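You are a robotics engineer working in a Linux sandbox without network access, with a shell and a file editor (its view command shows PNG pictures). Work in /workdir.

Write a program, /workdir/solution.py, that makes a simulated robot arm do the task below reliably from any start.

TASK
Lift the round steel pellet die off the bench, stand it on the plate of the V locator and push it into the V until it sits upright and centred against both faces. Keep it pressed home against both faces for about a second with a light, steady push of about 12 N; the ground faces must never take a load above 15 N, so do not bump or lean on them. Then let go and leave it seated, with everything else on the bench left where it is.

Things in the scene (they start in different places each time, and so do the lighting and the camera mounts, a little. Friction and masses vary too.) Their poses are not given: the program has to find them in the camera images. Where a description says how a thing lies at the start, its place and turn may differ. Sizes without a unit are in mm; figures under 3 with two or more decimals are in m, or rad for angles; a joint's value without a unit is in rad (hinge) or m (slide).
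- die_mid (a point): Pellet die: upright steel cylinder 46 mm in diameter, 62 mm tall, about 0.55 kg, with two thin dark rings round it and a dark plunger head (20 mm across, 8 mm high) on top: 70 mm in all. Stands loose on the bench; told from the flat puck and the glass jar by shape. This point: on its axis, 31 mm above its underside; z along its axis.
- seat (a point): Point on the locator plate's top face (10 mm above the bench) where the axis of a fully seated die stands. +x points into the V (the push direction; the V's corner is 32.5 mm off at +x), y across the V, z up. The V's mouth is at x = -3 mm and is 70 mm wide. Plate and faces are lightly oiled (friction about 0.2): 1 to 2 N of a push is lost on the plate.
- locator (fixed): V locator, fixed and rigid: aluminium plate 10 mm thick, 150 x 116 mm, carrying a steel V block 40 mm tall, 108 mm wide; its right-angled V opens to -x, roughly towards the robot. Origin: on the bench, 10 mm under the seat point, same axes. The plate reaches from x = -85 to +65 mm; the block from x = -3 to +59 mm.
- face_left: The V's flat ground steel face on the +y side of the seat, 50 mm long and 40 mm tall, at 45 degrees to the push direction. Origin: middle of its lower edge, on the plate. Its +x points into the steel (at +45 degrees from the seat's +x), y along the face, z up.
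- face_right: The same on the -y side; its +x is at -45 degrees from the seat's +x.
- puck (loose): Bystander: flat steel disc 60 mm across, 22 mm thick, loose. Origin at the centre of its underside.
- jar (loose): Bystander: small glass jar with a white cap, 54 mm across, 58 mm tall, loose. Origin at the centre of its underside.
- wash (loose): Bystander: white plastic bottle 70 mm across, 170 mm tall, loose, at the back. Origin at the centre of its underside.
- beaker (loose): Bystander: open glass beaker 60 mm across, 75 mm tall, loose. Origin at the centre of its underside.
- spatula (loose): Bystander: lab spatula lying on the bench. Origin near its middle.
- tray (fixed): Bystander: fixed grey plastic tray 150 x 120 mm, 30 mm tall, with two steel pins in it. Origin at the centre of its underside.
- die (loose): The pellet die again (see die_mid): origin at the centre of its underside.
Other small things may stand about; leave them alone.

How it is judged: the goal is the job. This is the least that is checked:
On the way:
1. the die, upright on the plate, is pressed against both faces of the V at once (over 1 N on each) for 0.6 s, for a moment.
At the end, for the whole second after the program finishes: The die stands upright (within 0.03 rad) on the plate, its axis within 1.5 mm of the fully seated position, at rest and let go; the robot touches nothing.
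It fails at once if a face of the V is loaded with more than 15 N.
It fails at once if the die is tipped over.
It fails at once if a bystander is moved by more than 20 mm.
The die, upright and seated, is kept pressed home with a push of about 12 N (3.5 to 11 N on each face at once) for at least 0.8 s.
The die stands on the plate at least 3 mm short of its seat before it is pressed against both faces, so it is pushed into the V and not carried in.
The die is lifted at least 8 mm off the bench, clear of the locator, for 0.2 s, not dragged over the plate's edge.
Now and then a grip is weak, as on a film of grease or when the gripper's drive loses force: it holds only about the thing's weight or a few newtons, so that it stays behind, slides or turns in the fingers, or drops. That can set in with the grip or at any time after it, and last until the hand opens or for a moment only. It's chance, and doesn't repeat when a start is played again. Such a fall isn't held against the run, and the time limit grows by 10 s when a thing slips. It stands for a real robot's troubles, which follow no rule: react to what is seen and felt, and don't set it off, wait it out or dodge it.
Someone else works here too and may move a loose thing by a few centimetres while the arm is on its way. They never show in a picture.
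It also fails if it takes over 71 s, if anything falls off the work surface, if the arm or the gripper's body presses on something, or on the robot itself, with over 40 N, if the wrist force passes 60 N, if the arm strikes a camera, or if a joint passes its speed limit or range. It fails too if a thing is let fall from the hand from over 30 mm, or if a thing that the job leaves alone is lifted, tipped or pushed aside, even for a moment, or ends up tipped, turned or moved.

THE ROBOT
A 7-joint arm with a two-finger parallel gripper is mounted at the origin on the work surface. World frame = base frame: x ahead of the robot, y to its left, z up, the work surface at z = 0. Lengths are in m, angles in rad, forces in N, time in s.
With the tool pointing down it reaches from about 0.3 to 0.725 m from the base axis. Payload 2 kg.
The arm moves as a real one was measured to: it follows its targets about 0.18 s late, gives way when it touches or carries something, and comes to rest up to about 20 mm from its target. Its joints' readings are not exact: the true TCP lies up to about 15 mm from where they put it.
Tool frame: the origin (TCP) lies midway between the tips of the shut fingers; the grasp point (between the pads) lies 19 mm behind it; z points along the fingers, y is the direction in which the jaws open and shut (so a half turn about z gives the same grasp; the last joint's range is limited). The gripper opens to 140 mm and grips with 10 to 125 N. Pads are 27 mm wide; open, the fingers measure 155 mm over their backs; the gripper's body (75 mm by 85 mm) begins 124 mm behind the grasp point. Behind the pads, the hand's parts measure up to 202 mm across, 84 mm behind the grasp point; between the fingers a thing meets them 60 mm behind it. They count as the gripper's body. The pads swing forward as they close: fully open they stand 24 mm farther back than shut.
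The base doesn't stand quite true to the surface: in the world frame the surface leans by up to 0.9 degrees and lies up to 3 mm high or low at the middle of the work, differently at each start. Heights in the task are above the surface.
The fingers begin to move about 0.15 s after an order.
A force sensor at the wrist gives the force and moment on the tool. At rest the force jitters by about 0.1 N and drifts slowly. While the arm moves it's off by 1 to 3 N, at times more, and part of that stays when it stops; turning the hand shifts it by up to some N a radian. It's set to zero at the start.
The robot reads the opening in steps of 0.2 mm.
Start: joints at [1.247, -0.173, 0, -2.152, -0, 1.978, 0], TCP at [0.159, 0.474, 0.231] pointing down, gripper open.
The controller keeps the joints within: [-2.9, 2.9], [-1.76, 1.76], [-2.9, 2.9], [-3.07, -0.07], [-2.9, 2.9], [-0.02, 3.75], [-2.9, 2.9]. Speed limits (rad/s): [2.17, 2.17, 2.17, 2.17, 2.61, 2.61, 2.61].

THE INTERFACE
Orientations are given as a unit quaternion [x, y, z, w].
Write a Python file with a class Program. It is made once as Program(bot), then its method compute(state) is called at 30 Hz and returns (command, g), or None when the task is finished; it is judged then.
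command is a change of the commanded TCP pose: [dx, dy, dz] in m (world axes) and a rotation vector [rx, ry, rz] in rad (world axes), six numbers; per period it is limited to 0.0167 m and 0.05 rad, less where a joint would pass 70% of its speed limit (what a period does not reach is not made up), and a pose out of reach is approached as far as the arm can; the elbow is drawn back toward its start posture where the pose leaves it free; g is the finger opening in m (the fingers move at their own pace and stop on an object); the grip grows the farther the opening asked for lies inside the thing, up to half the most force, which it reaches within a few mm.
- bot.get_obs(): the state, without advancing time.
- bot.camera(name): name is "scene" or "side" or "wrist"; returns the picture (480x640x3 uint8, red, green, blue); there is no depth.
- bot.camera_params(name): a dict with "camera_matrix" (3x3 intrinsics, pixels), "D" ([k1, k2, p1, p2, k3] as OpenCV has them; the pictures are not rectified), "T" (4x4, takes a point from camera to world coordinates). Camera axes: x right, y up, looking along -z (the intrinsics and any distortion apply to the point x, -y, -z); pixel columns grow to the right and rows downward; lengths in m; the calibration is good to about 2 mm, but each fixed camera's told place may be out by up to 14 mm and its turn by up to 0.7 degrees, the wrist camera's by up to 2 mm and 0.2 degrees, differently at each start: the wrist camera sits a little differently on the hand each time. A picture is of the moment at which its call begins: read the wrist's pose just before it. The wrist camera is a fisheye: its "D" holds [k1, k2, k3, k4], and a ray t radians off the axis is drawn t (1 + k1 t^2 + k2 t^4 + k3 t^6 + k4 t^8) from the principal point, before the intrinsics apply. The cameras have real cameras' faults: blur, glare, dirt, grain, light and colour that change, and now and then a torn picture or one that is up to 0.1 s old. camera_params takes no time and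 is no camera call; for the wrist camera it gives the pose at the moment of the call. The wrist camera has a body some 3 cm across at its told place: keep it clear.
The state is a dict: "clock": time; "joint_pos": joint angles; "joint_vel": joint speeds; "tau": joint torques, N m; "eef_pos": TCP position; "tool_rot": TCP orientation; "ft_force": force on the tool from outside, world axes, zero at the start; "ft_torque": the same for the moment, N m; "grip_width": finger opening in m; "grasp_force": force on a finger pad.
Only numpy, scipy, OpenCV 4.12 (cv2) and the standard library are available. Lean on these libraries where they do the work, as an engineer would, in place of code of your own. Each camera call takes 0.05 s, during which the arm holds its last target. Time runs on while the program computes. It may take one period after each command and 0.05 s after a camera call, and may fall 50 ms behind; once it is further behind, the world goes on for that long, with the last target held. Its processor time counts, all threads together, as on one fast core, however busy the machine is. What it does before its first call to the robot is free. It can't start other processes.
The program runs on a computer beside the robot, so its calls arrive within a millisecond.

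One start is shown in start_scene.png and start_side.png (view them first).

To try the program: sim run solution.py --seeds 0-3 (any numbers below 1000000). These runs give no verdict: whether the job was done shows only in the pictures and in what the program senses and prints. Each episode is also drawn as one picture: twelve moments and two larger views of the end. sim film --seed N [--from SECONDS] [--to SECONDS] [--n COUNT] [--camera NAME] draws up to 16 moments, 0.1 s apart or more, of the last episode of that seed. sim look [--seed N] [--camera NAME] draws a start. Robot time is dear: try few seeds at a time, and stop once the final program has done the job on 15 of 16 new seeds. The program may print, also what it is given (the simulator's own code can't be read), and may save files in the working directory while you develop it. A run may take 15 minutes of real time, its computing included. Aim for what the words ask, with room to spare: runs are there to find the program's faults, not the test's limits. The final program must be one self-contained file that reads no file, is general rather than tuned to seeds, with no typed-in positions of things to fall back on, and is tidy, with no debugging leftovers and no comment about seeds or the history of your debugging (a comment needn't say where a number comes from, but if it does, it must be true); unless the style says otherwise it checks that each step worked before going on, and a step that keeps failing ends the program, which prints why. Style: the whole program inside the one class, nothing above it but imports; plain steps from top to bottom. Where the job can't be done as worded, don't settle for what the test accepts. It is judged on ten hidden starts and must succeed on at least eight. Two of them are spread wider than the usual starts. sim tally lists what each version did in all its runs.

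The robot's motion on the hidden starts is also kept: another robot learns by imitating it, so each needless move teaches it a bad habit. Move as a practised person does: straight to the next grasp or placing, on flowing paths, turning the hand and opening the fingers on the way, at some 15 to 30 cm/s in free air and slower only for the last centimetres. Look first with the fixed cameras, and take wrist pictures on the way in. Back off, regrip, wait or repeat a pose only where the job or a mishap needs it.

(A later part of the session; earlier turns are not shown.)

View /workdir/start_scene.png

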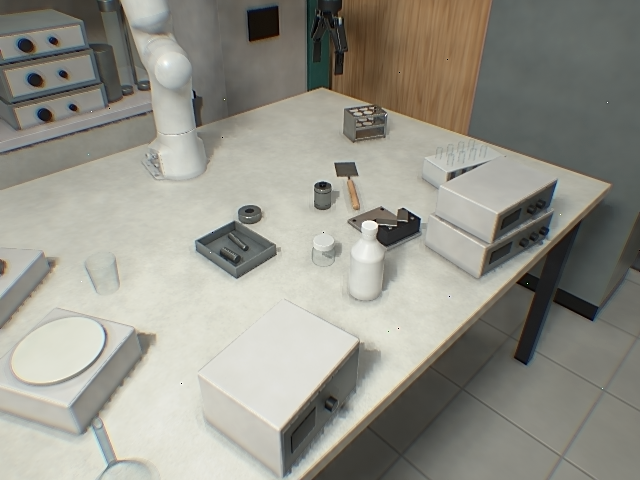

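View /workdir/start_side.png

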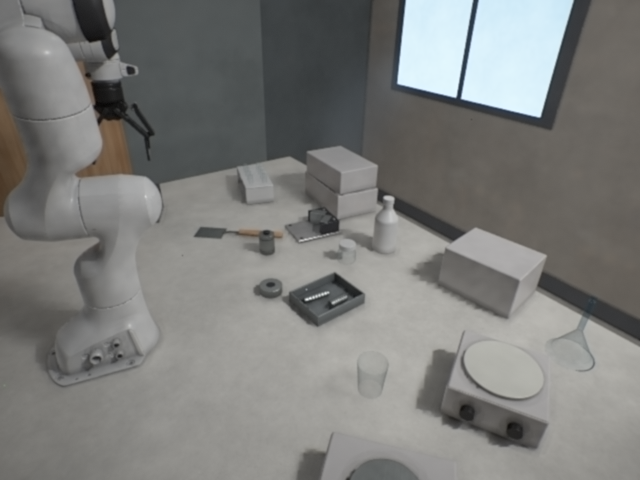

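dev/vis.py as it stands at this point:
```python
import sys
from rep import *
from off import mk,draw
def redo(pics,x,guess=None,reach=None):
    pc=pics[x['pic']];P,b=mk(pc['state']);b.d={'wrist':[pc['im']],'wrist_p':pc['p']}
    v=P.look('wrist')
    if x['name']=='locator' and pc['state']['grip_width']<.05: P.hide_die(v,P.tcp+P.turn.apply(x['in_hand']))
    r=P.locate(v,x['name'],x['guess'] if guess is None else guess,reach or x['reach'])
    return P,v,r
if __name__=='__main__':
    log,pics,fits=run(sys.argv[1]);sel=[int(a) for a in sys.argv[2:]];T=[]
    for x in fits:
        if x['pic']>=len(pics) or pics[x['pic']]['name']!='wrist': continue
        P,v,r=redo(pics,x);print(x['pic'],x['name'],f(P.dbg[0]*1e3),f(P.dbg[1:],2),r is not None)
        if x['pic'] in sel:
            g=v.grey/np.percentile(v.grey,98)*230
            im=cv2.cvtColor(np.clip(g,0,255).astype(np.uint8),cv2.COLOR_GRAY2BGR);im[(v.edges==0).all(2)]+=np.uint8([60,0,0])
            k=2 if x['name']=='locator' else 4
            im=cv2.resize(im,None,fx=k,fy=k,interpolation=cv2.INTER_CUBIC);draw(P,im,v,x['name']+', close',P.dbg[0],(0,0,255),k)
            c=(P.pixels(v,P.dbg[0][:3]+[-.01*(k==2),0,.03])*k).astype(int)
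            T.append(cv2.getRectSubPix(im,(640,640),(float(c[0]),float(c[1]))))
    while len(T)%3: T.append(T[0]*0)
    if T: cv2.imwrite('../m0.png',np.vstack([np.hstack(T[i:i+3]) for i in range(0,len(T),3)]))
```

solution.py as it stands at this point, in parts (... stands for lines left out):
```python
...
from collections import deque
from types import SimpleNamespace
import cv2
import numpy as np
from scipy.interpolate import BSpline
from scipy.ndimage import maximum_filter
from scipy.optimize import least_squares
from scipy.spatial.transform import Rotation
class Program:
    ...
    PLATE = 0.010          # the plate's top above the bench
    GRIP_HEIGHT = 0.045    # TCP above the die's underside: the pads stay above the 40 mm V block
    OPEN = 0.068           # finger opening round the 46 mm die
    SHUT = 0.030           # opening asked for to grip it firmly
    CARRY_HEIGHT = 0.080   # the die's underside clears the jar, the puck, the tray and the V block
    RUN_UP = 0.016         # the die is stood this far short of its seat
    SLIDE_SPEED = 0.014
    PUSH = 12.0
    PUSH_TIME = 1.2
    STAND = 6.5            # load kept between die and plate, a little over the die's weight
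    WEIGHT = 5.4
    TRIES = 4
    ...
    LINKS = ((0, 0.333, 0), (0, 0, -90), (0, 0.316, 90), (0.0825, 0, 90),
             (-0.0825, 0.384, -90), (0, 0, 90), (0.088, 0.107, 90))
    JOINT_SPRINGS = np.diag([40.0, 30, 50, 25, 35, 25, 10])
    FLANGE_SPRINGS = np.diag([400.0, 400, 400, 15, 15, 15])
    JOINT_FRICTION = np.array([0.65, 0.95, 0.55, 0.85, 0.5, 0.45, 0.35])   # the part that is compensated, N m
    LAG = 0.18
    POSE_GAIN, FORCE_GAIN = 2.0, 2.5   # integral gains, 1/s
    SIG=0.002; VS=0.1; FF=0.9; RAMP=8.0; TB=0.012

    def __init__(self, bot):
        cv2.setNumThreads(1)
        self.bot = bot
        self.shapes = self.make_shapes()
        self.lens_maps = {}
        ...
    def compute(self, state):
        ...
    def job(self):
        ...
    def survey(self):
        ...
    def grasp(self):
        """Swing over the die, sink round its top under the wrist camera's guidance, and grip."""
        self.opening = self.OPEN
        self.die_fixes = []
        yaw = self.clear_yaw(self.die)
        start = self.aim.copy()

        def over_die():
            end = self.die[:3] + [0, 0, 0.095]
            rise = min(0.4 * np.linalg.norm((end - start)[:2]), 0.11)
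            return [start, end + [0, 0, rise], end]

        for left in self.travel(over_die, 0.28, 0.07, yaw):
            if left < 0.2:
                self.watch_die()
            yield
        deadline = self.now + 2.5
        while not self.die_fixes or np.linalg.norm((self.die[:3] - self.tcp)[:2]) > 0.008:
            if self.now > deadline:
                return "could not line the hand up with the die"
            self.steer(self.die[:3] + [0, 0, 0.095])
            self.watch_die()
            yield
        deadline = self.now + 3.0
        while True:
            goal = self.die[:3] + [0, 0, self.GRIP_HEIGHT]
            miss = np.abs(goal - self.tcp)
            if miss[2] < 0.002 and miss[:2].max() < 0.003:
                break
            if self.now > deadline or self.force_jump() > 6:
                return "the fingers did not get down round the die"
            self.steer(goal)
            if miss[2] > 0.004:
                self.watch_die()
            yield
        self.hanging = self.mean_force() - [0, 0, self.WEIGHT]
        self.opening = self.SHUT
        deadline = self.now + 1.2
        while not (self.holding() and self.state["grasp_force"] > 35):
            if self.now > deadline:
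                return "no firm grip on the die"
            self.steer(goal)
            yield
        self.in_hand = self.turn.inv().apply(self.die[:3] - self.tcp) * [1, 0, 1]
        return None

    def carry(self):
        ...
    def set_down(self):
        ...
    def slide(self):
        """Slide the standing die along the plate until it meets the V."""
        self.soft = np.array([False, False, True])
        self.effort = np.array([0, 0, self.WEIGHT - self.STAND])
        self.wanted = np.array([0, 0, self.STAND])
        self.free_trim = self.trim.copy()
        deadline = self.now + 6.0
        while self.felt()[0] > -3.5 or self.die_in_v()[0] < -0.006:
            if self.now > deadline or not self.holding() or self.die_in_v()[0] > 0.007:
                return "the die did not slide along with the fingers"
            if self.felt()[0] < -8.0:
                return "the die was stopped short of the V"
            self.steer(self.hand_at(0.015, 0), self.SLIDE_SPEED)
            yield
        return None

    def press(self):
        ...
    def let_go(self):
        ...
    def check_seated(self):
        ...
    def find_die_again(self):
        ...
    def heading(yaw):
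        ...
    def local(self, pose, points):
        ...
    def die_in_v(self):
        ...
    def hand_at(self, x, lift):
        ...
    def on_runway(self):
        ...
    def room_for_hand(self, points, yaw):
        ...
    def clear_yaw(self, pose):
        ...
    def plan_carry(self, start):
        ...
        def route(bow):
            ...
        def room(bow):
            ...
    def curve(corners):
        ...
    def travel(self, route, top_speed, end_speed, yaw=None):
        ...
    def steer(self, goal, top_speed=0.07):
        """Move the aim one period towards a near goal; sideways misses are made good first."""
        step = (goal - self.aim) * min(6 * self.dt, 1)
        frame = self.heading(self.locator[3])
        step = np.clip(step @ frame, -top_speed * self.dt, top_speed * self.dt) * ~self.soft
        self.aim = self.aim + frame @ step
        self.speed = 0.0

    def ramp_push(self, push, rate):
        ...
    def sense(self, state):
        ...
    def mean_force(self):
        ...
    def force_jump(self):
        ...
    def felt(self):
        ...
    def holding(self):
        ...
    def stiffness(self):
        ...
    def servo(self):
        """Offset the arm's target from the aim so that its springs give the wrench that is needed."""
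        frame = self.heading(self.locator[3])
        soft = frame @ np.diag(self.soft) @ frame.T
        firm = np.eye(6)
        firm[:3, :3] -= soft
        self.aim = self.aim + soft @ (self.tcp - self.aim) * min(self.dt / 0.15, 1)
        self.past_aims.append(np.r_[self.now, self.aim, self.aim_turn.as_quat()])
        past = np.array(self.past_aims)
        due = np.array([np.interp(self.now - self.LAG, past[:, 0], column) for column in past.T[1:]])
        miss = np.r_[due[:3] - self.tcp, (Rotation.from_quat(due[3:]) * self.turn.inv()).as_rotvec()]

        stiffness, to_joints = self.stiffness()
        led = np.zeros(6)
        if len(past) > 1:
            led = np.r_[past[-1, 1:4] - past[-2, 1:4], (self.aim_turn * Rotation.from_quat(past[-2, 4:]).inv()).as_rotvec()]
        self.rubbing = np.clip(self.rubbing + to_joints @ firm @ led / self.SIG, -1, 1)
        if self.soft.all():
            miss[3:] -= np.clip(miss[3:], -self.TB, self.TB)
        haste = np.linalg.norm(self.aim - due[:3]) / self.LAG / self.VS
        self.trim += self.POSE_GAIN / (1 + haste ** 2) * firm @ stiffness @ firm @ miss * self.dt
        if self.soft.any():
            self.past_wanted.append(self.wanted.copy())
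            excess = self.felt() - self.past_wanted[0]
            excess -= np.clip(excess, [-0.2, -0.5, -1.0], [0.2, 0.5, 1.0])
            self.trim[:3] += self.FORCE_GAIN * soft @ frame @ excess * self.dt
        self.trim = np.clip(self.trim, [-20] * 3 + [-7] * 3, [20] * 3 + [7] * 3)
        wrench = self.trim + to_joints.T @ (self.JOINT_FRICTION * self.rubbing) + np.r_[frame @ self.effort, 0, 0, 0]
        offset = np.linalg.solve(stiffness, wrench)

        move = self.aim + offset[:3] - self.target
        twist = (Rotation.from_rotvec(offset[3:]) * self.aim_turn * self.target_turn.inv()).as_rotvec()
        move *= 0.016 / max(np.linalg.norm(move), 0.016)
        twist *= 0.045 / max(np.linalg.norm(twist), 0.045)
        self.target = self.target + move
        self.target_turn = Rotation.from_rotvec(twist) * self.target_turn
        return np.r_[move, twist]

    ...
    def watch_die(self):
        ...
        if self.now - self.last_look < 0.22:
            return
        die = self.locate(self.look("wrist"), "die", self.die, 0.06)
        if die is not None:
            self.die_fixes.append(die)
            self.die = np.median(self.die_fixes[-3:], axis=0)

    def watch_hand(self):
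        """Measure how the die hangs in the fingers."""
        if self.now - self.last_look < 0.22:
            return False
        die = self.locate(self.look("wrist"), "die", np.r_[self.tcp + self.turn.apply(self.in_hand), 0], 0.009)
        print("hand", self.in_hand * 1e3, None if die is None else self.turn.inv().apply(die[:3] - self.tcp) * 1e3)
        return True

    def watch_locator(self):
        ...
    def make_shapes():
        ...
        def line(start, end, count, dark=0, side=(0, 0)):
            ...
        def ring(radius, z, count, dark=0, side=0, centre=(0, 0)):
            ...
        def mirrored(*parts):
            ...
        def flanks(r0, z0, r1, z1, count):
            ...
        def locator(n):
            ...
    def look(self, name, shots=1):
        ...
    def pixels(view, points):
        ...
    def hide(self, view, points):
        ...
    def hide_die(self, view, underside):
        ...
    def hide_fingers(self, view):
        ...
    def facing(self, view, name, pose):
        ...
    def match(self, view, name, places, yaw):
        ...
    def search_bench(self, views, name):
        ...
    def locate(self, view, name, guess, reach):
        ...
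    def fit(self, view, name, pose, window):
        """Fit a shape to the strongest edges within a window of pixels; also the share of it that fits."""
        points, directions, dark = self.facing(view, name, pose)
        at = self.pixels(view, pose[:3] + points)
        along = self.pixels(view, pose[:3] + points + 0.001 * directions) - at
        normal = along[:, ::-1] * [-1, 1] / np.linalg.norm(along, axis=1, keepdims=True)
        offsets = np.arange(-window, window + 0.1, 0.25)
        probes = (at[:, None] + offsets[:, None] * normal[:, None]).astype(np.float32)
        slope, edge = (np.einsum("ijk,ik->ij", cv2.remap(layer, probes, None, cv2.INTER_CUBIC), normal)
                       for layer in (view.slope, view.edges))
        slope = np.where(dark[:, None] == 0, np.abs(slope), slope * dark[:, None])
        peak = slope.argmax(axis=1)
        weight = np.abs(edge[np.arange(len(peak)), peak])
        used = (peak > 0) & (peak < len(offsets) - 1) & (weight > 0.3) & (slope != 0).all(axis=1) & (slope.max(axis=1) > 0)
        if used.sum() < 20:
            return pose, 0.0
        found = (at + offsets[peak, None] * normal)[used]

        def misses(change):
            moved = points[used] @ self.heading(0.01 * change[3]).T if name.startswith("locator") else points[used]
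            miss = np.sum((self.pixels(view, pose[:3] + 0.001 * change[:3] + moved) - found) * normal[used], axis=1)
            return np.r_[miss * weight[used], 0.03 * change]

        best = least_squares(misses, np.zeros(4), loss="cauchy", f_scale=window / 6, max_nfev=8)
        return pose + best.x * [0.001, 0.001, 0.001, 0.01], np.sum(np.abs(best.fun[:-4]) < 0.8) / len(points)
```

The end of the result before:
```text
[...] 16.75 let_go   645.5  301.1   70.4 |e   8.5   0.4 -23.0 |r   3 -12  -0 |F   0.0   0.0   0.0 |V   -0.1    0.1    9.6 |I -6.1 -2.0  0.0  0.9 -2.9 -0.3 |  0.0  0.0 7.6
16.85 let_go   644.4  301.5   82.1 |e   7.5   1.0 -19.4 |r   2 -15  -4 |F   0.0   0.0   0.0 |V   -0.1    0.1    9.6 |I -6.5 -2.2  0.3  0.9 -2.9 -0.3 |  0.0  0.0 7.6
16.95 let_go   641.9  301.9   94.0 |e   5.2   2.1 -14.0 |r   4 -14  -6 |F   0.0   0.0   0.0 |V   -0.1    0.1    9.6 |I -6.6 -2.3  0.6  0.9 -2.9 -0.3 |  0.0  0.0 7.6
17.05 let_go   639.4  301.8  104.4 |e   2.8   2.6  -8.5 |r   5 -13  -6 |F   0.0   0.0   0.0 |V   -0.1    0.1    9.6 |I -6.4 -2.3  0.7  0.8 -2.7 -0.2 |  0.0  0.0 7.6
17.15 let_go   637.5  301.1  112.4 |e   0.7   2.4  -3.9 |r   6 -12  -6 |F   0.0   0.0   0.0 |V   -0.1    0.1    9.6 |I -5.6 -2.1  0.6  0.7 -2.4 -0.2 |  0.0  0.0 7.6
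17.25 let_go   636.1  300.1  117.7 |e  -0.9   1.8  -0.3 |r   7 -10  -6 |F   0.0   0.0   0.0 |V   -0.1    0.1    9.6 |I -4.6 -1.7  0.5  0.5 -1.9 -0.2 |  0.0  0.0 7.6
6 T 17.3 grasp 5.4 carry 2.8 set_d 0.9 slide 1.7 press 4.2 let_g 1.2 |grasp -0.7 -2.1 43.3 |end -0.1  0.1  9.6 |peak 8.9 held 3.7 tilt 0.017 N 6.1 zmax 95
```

```bash
cd /workdir; python3 - <<'E'
s=open('solution.py').read()
def rep(a,b):
    global s
    assert s.count(a)==1,(s.count(a),a); s=s.replace(a,b)
def between(a,b,new):
    global s
    i=s.index(a);j=s.index(b,i);s=s[:i]+new+s[j:]
rep('SIG=0.002; VS=0.1; FF=0.9; RAMP=8.0; TB=0.012','SIG=0.001; VS=0.2; FF=0.7; RAMP=10.0; TB=0.012; MC=1.0; SR=4; CT=3.0; PF=1.3')
rep('self.effort = np.array([0, 0, self.WEIGHT - self.STAND])','self.effort = np.array([self.PF, 0, self.WEIGHT - self.STAND])')
rep('self.felt()[0] > -3.5 or','self.felt()[0] > -self.CT or')
rep('min(6 * self.dt, 1)','min(self.SR * self.dt, 1)')
rep('''        self.trim += self.POSE_GAIN / (1 + haste ** 2) * firm @ stiffness @ firm @ miss * self.dt
''','''        pull = firm @ stiffness @ firm @ miss
        lean = np.zeros(6)
        if self.soft.any():
            lean[3:] = self.MC * stiffness[3:, :3] @ firm[:3, :3] @ miss[:3]
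            lean[:3] = self.MC * stiffness[:3, 3:] @ np.linalg.solve(stiffness[3:, 3:], lean[3:])
        self.trim += self.POSE_GAIN / (1 + haste ** 2) * (pull - firm @ lean) * self.dt
''')
rep("wrench = self.trim +","wrench = self.trim - lean +")
between('''        deadline = self.now + 2.5
        while not self.die_fixes''','        self.hanging = self.mean_force() - [0','''        deadline = self.now + 5.0
        while True:
            goal = self.die[:3] + [0, 0, self.GRIP_HEIGHT]
            beside, above = np.linalg.norm((self.tcp - goal)[:2]), self.tcp[2] - goal[2]
            if above < 0.0015 and beside < 0.004:
                break
            if self.now > deadline or self.force_jump() > 6:
                return "the fingers did not get down round the die"
            if above > 0.025 and (beside > 0.008 or not self.die_is_sure()):
                goal[2] = min(self.aim[2], goal[2] + 0.06)
            self.steer(goal)
            if above > 0.005:
                self.watch_die()
            yield
''')
rep('''    def watch_hand(self):''','''    def die_is_sure(self):
        """Whether the last two sightings of the die agree."""
        return len(self.die_fixes) > 1 and np.linalg.norm((self.die_fixes[-1] - self.die_fixes[-2])[:2]) < 0.005

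    def watch_hand(self):''')
open('solution.py','w').write(s)
E
cd dev; export OMP_NUM_THREADS=1; python3 loc.py "{}" "dict(MC=0)" "dict(MC=.5,SLIDE_SPEED=.018,FF=.6)"
```

```text
{}
0 T 13.4 grasp 3.8 carry 2.4 set_d 0.6 slide 1.3 press 3.0 let_g 1.2 |grasp -1.4 -1.5 44.1 |end  0.2  0.1  9.7 |peak 7.5 held 1.5 tilt 0.009 N 5.7 zmax 92 
1 T 13.1 grasp 3.4 carry 1.9 set_d 0.6 slide 1.7 press 3.1 let_g 1.2 |grasp -0.3  0.6 45.8 |end  0.0  0.1  9.6 |peak 7.4 held 2.4 tilt 0.006 N 6.1 zmax 94 
2 T 13.1 grasp 3.8 carry 2.0 set_d 0.6 slide 1.3 press 2.9 let_g 1.2 |grasp -0.6 -0.3 44.6 |end  0.1  0.0  9.7 |peak 6.6 held 2.0 tilt 0.005 N 6.0 zmax 90 
3 T 13.3 grasp 3.7 carry 2.0 set_d 0.6 slide 1.8 press 2.9 let_g 1.2 |grasp -1.0 -1.9 44.3 |end  0.2  0.1  9.7 |peak 7.5 held 2.2 tilt 0.010 N 5.9 zmax 90 
4 T 12.5 grasp 3.5 carry 1.6 set_d 0.7 slide 1.3 press 3.0 let_g 1.2 |grasp  0.6 -0.3 43.5 |end  0.1  0.3  9.7 |peak 6.1 held 2.1 tilt 0.009 N 6.5 zmax 92 
5 T 14.4 grasp 3.9 carry 2.6 set_d 0.7 slide 1.7 press 3.0 let_g 1.2 |grasp -1.2 -0.0 43.5 |end  0.1 -0.1  9.6 |peak 7.2 held 2.3 tilt 0.006 N 7.3 zmax 91 
6 T 14.7 grasp 4.0 carry 2.8 set_d 0.8 slide 1.5 press 3.1 let_g 1.2 |grasp -0.1 -2.1 43.4 |end  0.2  0.2  9.6 |peak 8.4 held 2.6 tilt 0.008 N 6.8 zmax 91 
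7 T 13.3 grasp 3.9 carry 2.2 set_d 0.7 slide 1.4 press 2.8 let_g 1.2 |grasp -0.6 -2.3 45.3 |end  0.2  0.1  9.7 |peak 6.9 held 1.9 tilt 0.005 N 6.1 zmax 91 
dict(MC=0)
0 T 13.5 grasp 3.8 carry 2.4 set_d 0.6 slide 1.3 press 3.0 let_g 1.2 |grasp -1.4 -1.5 44.1 |end  0.2  0.1  9.7 |peak 7.3 held 1.6 tilt 0.007 N 5.8 zmax 92 
1 T 13.3 grasp 3.4 carry 1.9 set_d 0.6 slide 1.7 press 3.2 let_g 1.2 |grasp -0.3  0.6 45.8 |end -0.1  0.3  9.6 |peak 7.3 held 2.5 tilt 0.013 N 5.6 zmax 94 
2 T 13.1 grasp 3.8 carry 2.0 set_d 0.6 slide 1.3 press 2.9 let_g 1.2 |grasp -0.6 -0.3 44.6 |end  0.1  0.0  9.7 |peak 6.6 held 2.0 tilt 0.004 N 6.7 zmax 90 
3 T 13.3 grasp 3.7 carry 2.0 set_d 0.6 slide 1.8 press 2.9 let_g 1.2 |grasp -1.0 -1.9 44.3 |end  0.1  0.1  9.6 |peak 7.5 held 2.2 tilt 0.010 N 5.7 zmax 90 
4 T 12.6 grasp 3.5 carry 1.6 set_d 0.7 slide 1.3 press 3.1 let_g 1.2 |grasp  0.6 -0.3 43.5 |end  0.0  0.2  9.6 |peak 6.5 held 2.1 tilt 0.011 N 6.4 zmax 92 
5 T 14.4 grasp 3.9 carry 2.6 set_d 0.7 slide 1.7 press 3.0 let_g 1.2 |grasp -1.2 -0.0 43.5 |end -0.0 -0.0  9.6 |peak 7.2 held 2.3 tilt 0.011 N 7.5 zmax 91 
6 T 14.7 grasp 4.0 carry 2.8 set_d 0.8 slide 1.6 press 3.1 let_g 1.2 |grasp -0.1 -2.1 43.4 |end  0.1  0.1  9.6 |peak 8.1 held 2.5 tilt 0.011 N 7.2 zmax 91 
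7 T 13.4 grasp 3.9 carry 2.2 set_d 0.7 slide 1.5 press 2.8 let_g 1.2 |grasp -0.6 -2.3 45.3 |end  0.1  0.1  9.7 |peak 7.0 held 2.0 tilt 0.007 N 5.5 zmax 91 
dict(MC=.5,SLIDE_SPEED=.018,FF=.6)
0 T 13.4 grasp 3.8 carry 2.4 set_d 0.6 slide 1.1 press 3.2 let_g 1.2 |grasp -1.4 -1.5 44.1 |end  0.2  0.0  9.7 |peak 7.4 held 1.4 tilt 0.008 N 6.0 zmax 92 
1 T 12.9 grasp 3.4 carry 1.9 set_d 0.6 slide 1.3 press 3.3 let_g 1.2 |grasp -0.3  0.6 45.8 |end  0.0  0.1  9.6 |peak 7.6 held 2.7 tilt 0.008 N 5.9 zmax 94 
2 T 13.1 grasp 3.8 carry 2.0 set_d 0.6 slide 1.1 press 3.2 let_g 1.2 |grasp -0.6 -0.3 44.6 |end  0.1  0.0  9.7 |peak 6.7 held 2.2 tilt 0.005 N 6.7 zmax 90 
3 T 13.2 grasp 3.7 carry 2.0 set_d 0.6 slide 1.4 press 3.1 let_g 1.2 |grasp -1.0 -1.9 44.3 |end  0.1  0.1  9.6 |peak 7.8 held 2.4 tilt 0.008 N 5.7 zmax 90 
4 T 12.4 grasp 3.5 carry 1.6 set_d 0.7 slide 1.1 press 3.1 let_g 1.2 |grasp  0.6 -0.3 43.5 |end  0.1  0.2  9.6 |peak 6.7 held 2.1 tilt 0.011 N 6.7 zmax 92 
5 T 14.0 grasp 3.9 carry 2.6 set_d 0.7 slide 1.3 press 3.1 let_g 1.2 |grasp -1.2 -0.0 43.5 |end -0.0 -0.0  9.6 |peak 7.4 held 2.2 tilt 0.010 N 7.4 zmax 91 
6 T 14.5 grasp 4.0 carry 2.8 set_d 0.8 slide 1.2 press 3.1 let_g 1.2 check 0.1 |grasp -0.1 -2.1 43.4 |end  0.1  0.2  9.6 |peak 7.9 held 2.6 tilt 0.009 N 6.9 zmax 91 
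7 T 13.1 grasp 3.9 carry 2.2 set_d 0.7 slide 1.1 press 2.9 let_g 1.2 |grasp -0.6 -2.3 45.3 |end  0.2  0.1  9.7 |peak 6.9 held 2.0 tilt 0.006 N 6.0 zmax 91
```

```bash
cd /workdir; python3 - <<'E'
s=open('solution.py').read()
def rep(a,b):
    global s
    assert s.count(a)==1,(s.count(a),a); s=s.replace(a,b)
def between(a,b,new):
    global s
    i=s.index(a);j=s.index(b,i);s=s[:i]+new+s[j:]
between('        pull = firm @','        if self.soft.any():\n            self.past_wanted','        self.trim += self.POSE_GAIN / (1 + haste ** 2) * firm @ stiffness @ firm @ miss * self.dt\n')
rep("self.trim - lean +","self.trim +")
rep("        if used.sum() < 20:","        shown = (slope != 0).all(axis=1)\n        if used.sum() < 20:")
rep("< 0.8) / len(points)","< 0.8) / shown.sum()")
open('solution.py','w').write(s)
E
cd dev; python3 vis.py 5 16 17 18 19 20 22 15 37 44
```

View /workdir/m0.png

```text
6 die  535.8 -118.7   -2.4    0.0   0.67   0.59 True
7 die  534.2 -117.6   -1.3    0.0   0.78   0.54 True
8 die  534.9 -116.5   -4.4    0.0   0.79   0.39 True
9 die  533.7 -115.8   -2.7    0.0   0.75   0.46 True
10 die  533.7 -114.1   -5.7    0.0   0.76   0.58 True
11 die  533.2 -113.2   -4.7    0.0   0.68   0.62 True
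12 die  532.9 -113.4   -4.3    0.0   0.65   0.53 True
13 die  533.2 -112.1   -3.6    0.0   0.56   0.49 True
14 die  533.3 -112.4   -3.9    0.0   0.68   0.48 True
15 die  539.7 -120.3   19.0    0.0   0.68   0.33 True
16 locator  594.3 -309.6    5.7   86.9   0.47   0.47 True
17 locator  594.9 -311.8    5.0  114.8   0.47   0.28 True
18 locator  592.5 -310.1   11.6  104.1   0.63   0.31 True
19 locator  593.6 -311.7    5.4   99.7   0.58   0.28 True
20 locator  594.6 -311.8    1.6   92.2   0.57   0.34 True
21 locator  594.1 -311.2    2.9  101.6   0.54   0.28 True
22 locator  595.8 -311.4    1.0   81.0   0.54   0.27 True
23 locator  594.5 -311.4    2.5  100.8   0.60   0.31 True
24 locator  595.5 -311.2    1.3   93.6   0.50   0.28 True
25 locator  595.7 -311.6    0.3   90.1   0.51   0.34 True
26 locator  595.4 -311.3    1.9  101.4   0.42   0.32 True
27 locator  595.6 -311.4    1.3   92.8   0.47   0.29 True
28 locator  595.3 -311.7    1.3   96.6   0.46   0.32 True
29 die  572.5 -317.4    4.0    0.0   0.65   0.53 True
30 die  573.1 -317.2    1.4    0.0   0.67   0.59 True
31 die  572.1 -317.2    4.5    0.0   0.64   0.51 True
32 die  572.5 -316.1    7.0    0.0   0.58   0.49 True
33 die  572.0 -316.3    6.9    0.0   0.62   0.49 True
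34 die  572.4 -315.7    7.9    0.0   0.68   0.50 True
35 die  573.1 -315.2    6.0    0.0   0.63   0.46 True
36 die  572.6 -315.4    6.4    0.0   0.63   0.44 True
37 die  622.9 -280.3  -10.2    0.0   0.26   0.26 False
44 die  621.1 -281.5   -6.6    0.0   0.30   0.23 False
51 die  621.8 -281.0   -8.0    0.0   0.29   0.23 False
58 die  621.2 -281.3   -7.0    0.0   0.27   0.21 False
```

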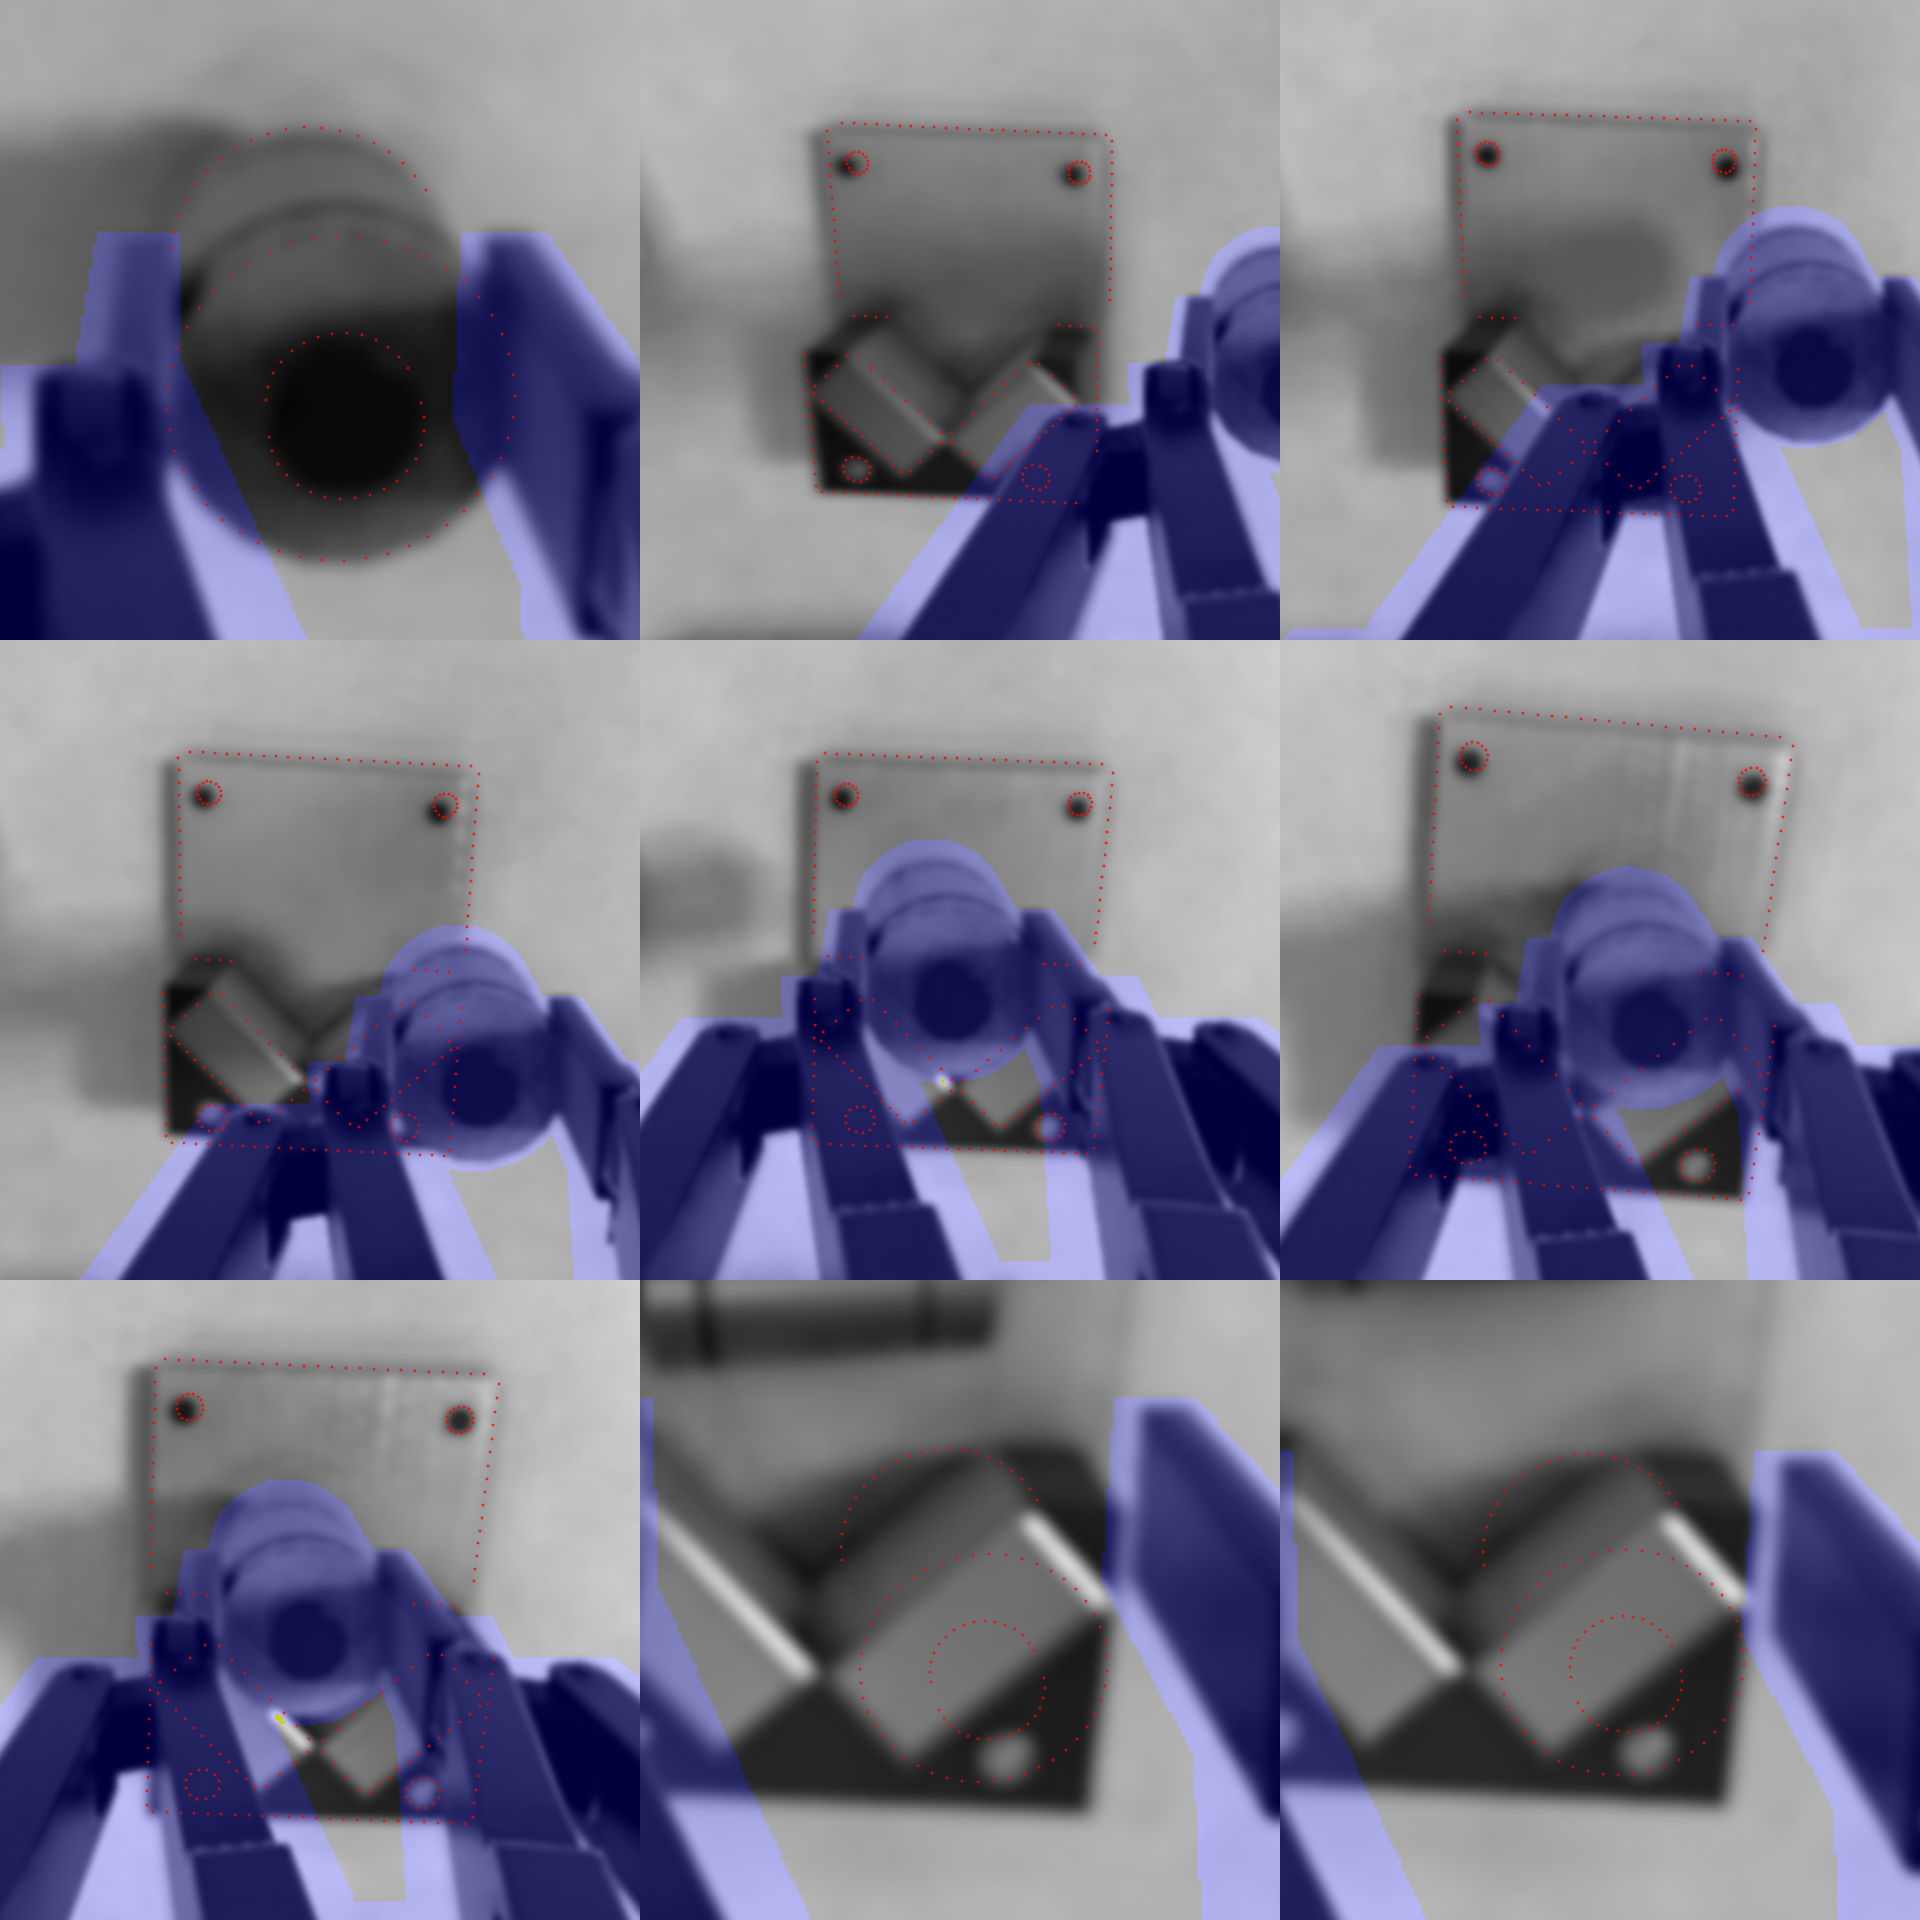

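```bash
cd /workdir/dev; cat > tri.py <<'E'
from vis import *
from scipy.optimize import least_squares
log,pics,fits=run(5);_,ex=pickle.load(open('../data/ex1.pkl','rb'))
allp=[(p['state'],p['p'],p['im']) for p in pics[6:] if p['name']=='wrist']+list(ex)
pose=np.array([.5955,-.3114,0,.095]);obs={}
feat={'hL':((-70,46,10),-1),'hR':((-70,-46,10),-1),'bL':((47,36,52),1),'bR':((47,-36,52),1)}
for st,p,im in allp:
    P,b=mk(st);b.d={'wrist':[im],'wrist_p':p};v=P.look('wrist')
    if st['grip_width']<.045: P.hide_die(v,P.tcp-[0,0,.044])
    B=cv2.GaussianBlur(v.grey,(0,0),2.5)-cv2.GaussianBlur(v.grey,(0,0),5)
    if np.abs(st['joint_vel']).max()>.25 or st['eef_pos'][1]>-.2: continue
    for k,(x,sg) in feat.items():
        u=P.pixels(v,pose[:3]+P.heading(pose[3])@np.array(x)/1e3).round().astype(int)
        w=sg*B[u[1]-7:u[1]+8,u[0]-7:u[0]+8]
        if (v.edges[u[1]-8:u[1]+9,u[0]-8:u[0]+9]==0).all(2).mean()>.1: continue
        W=cv2.resize(w,None,fx=10,fy=10,interpolation=cv2.INTER_CUBIC);i,j=np.unravel_index(W.argmax(),W.shape)
        obs.setdefault(k,[]).append((v,u-7+(np.array([j,i])+.5)/10-.5))
X={}
for k,o in obs.items():
    r=least_squares(lambda x:np.concatenate([P.pixels(v,x)-u for v,u in o]),pose[:3]+P.heading(pose[3])@np.array(feat[k][0])/1e3,loss='soft_l1',x_scale=.001)
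    X[k]=r.x;print(k,len(o),r.x*1e3,np.abs(r.fun).mean())
d=X['hL']-X['hR'];yaw=np.arctan2(-d[0],d[1]);print(np.linalg.norm(d),yaw)
c=(X['hL']+X['hR'])/2
for k in X: print(k,(X[k]-c)@P.heading(yaw)*1e3)
E
python3 tri.py
```

```text
hL 21 [ 522.0148 -272.9066   16.1208] 0.570903174292499
hR 21 [ 530.8636 -365.6368   14.1957] 0.6215556407563486
bL 17 [ 637.1805 -272.694    55.9388] 0.6429758249714757
0.09317131592031577 0.09513748756291916
hL [-0.     46.5757  0.9626]
hR [  0.     -46.5757  -0.9626]
bL [114.6651  35.8473  40.7806]
```

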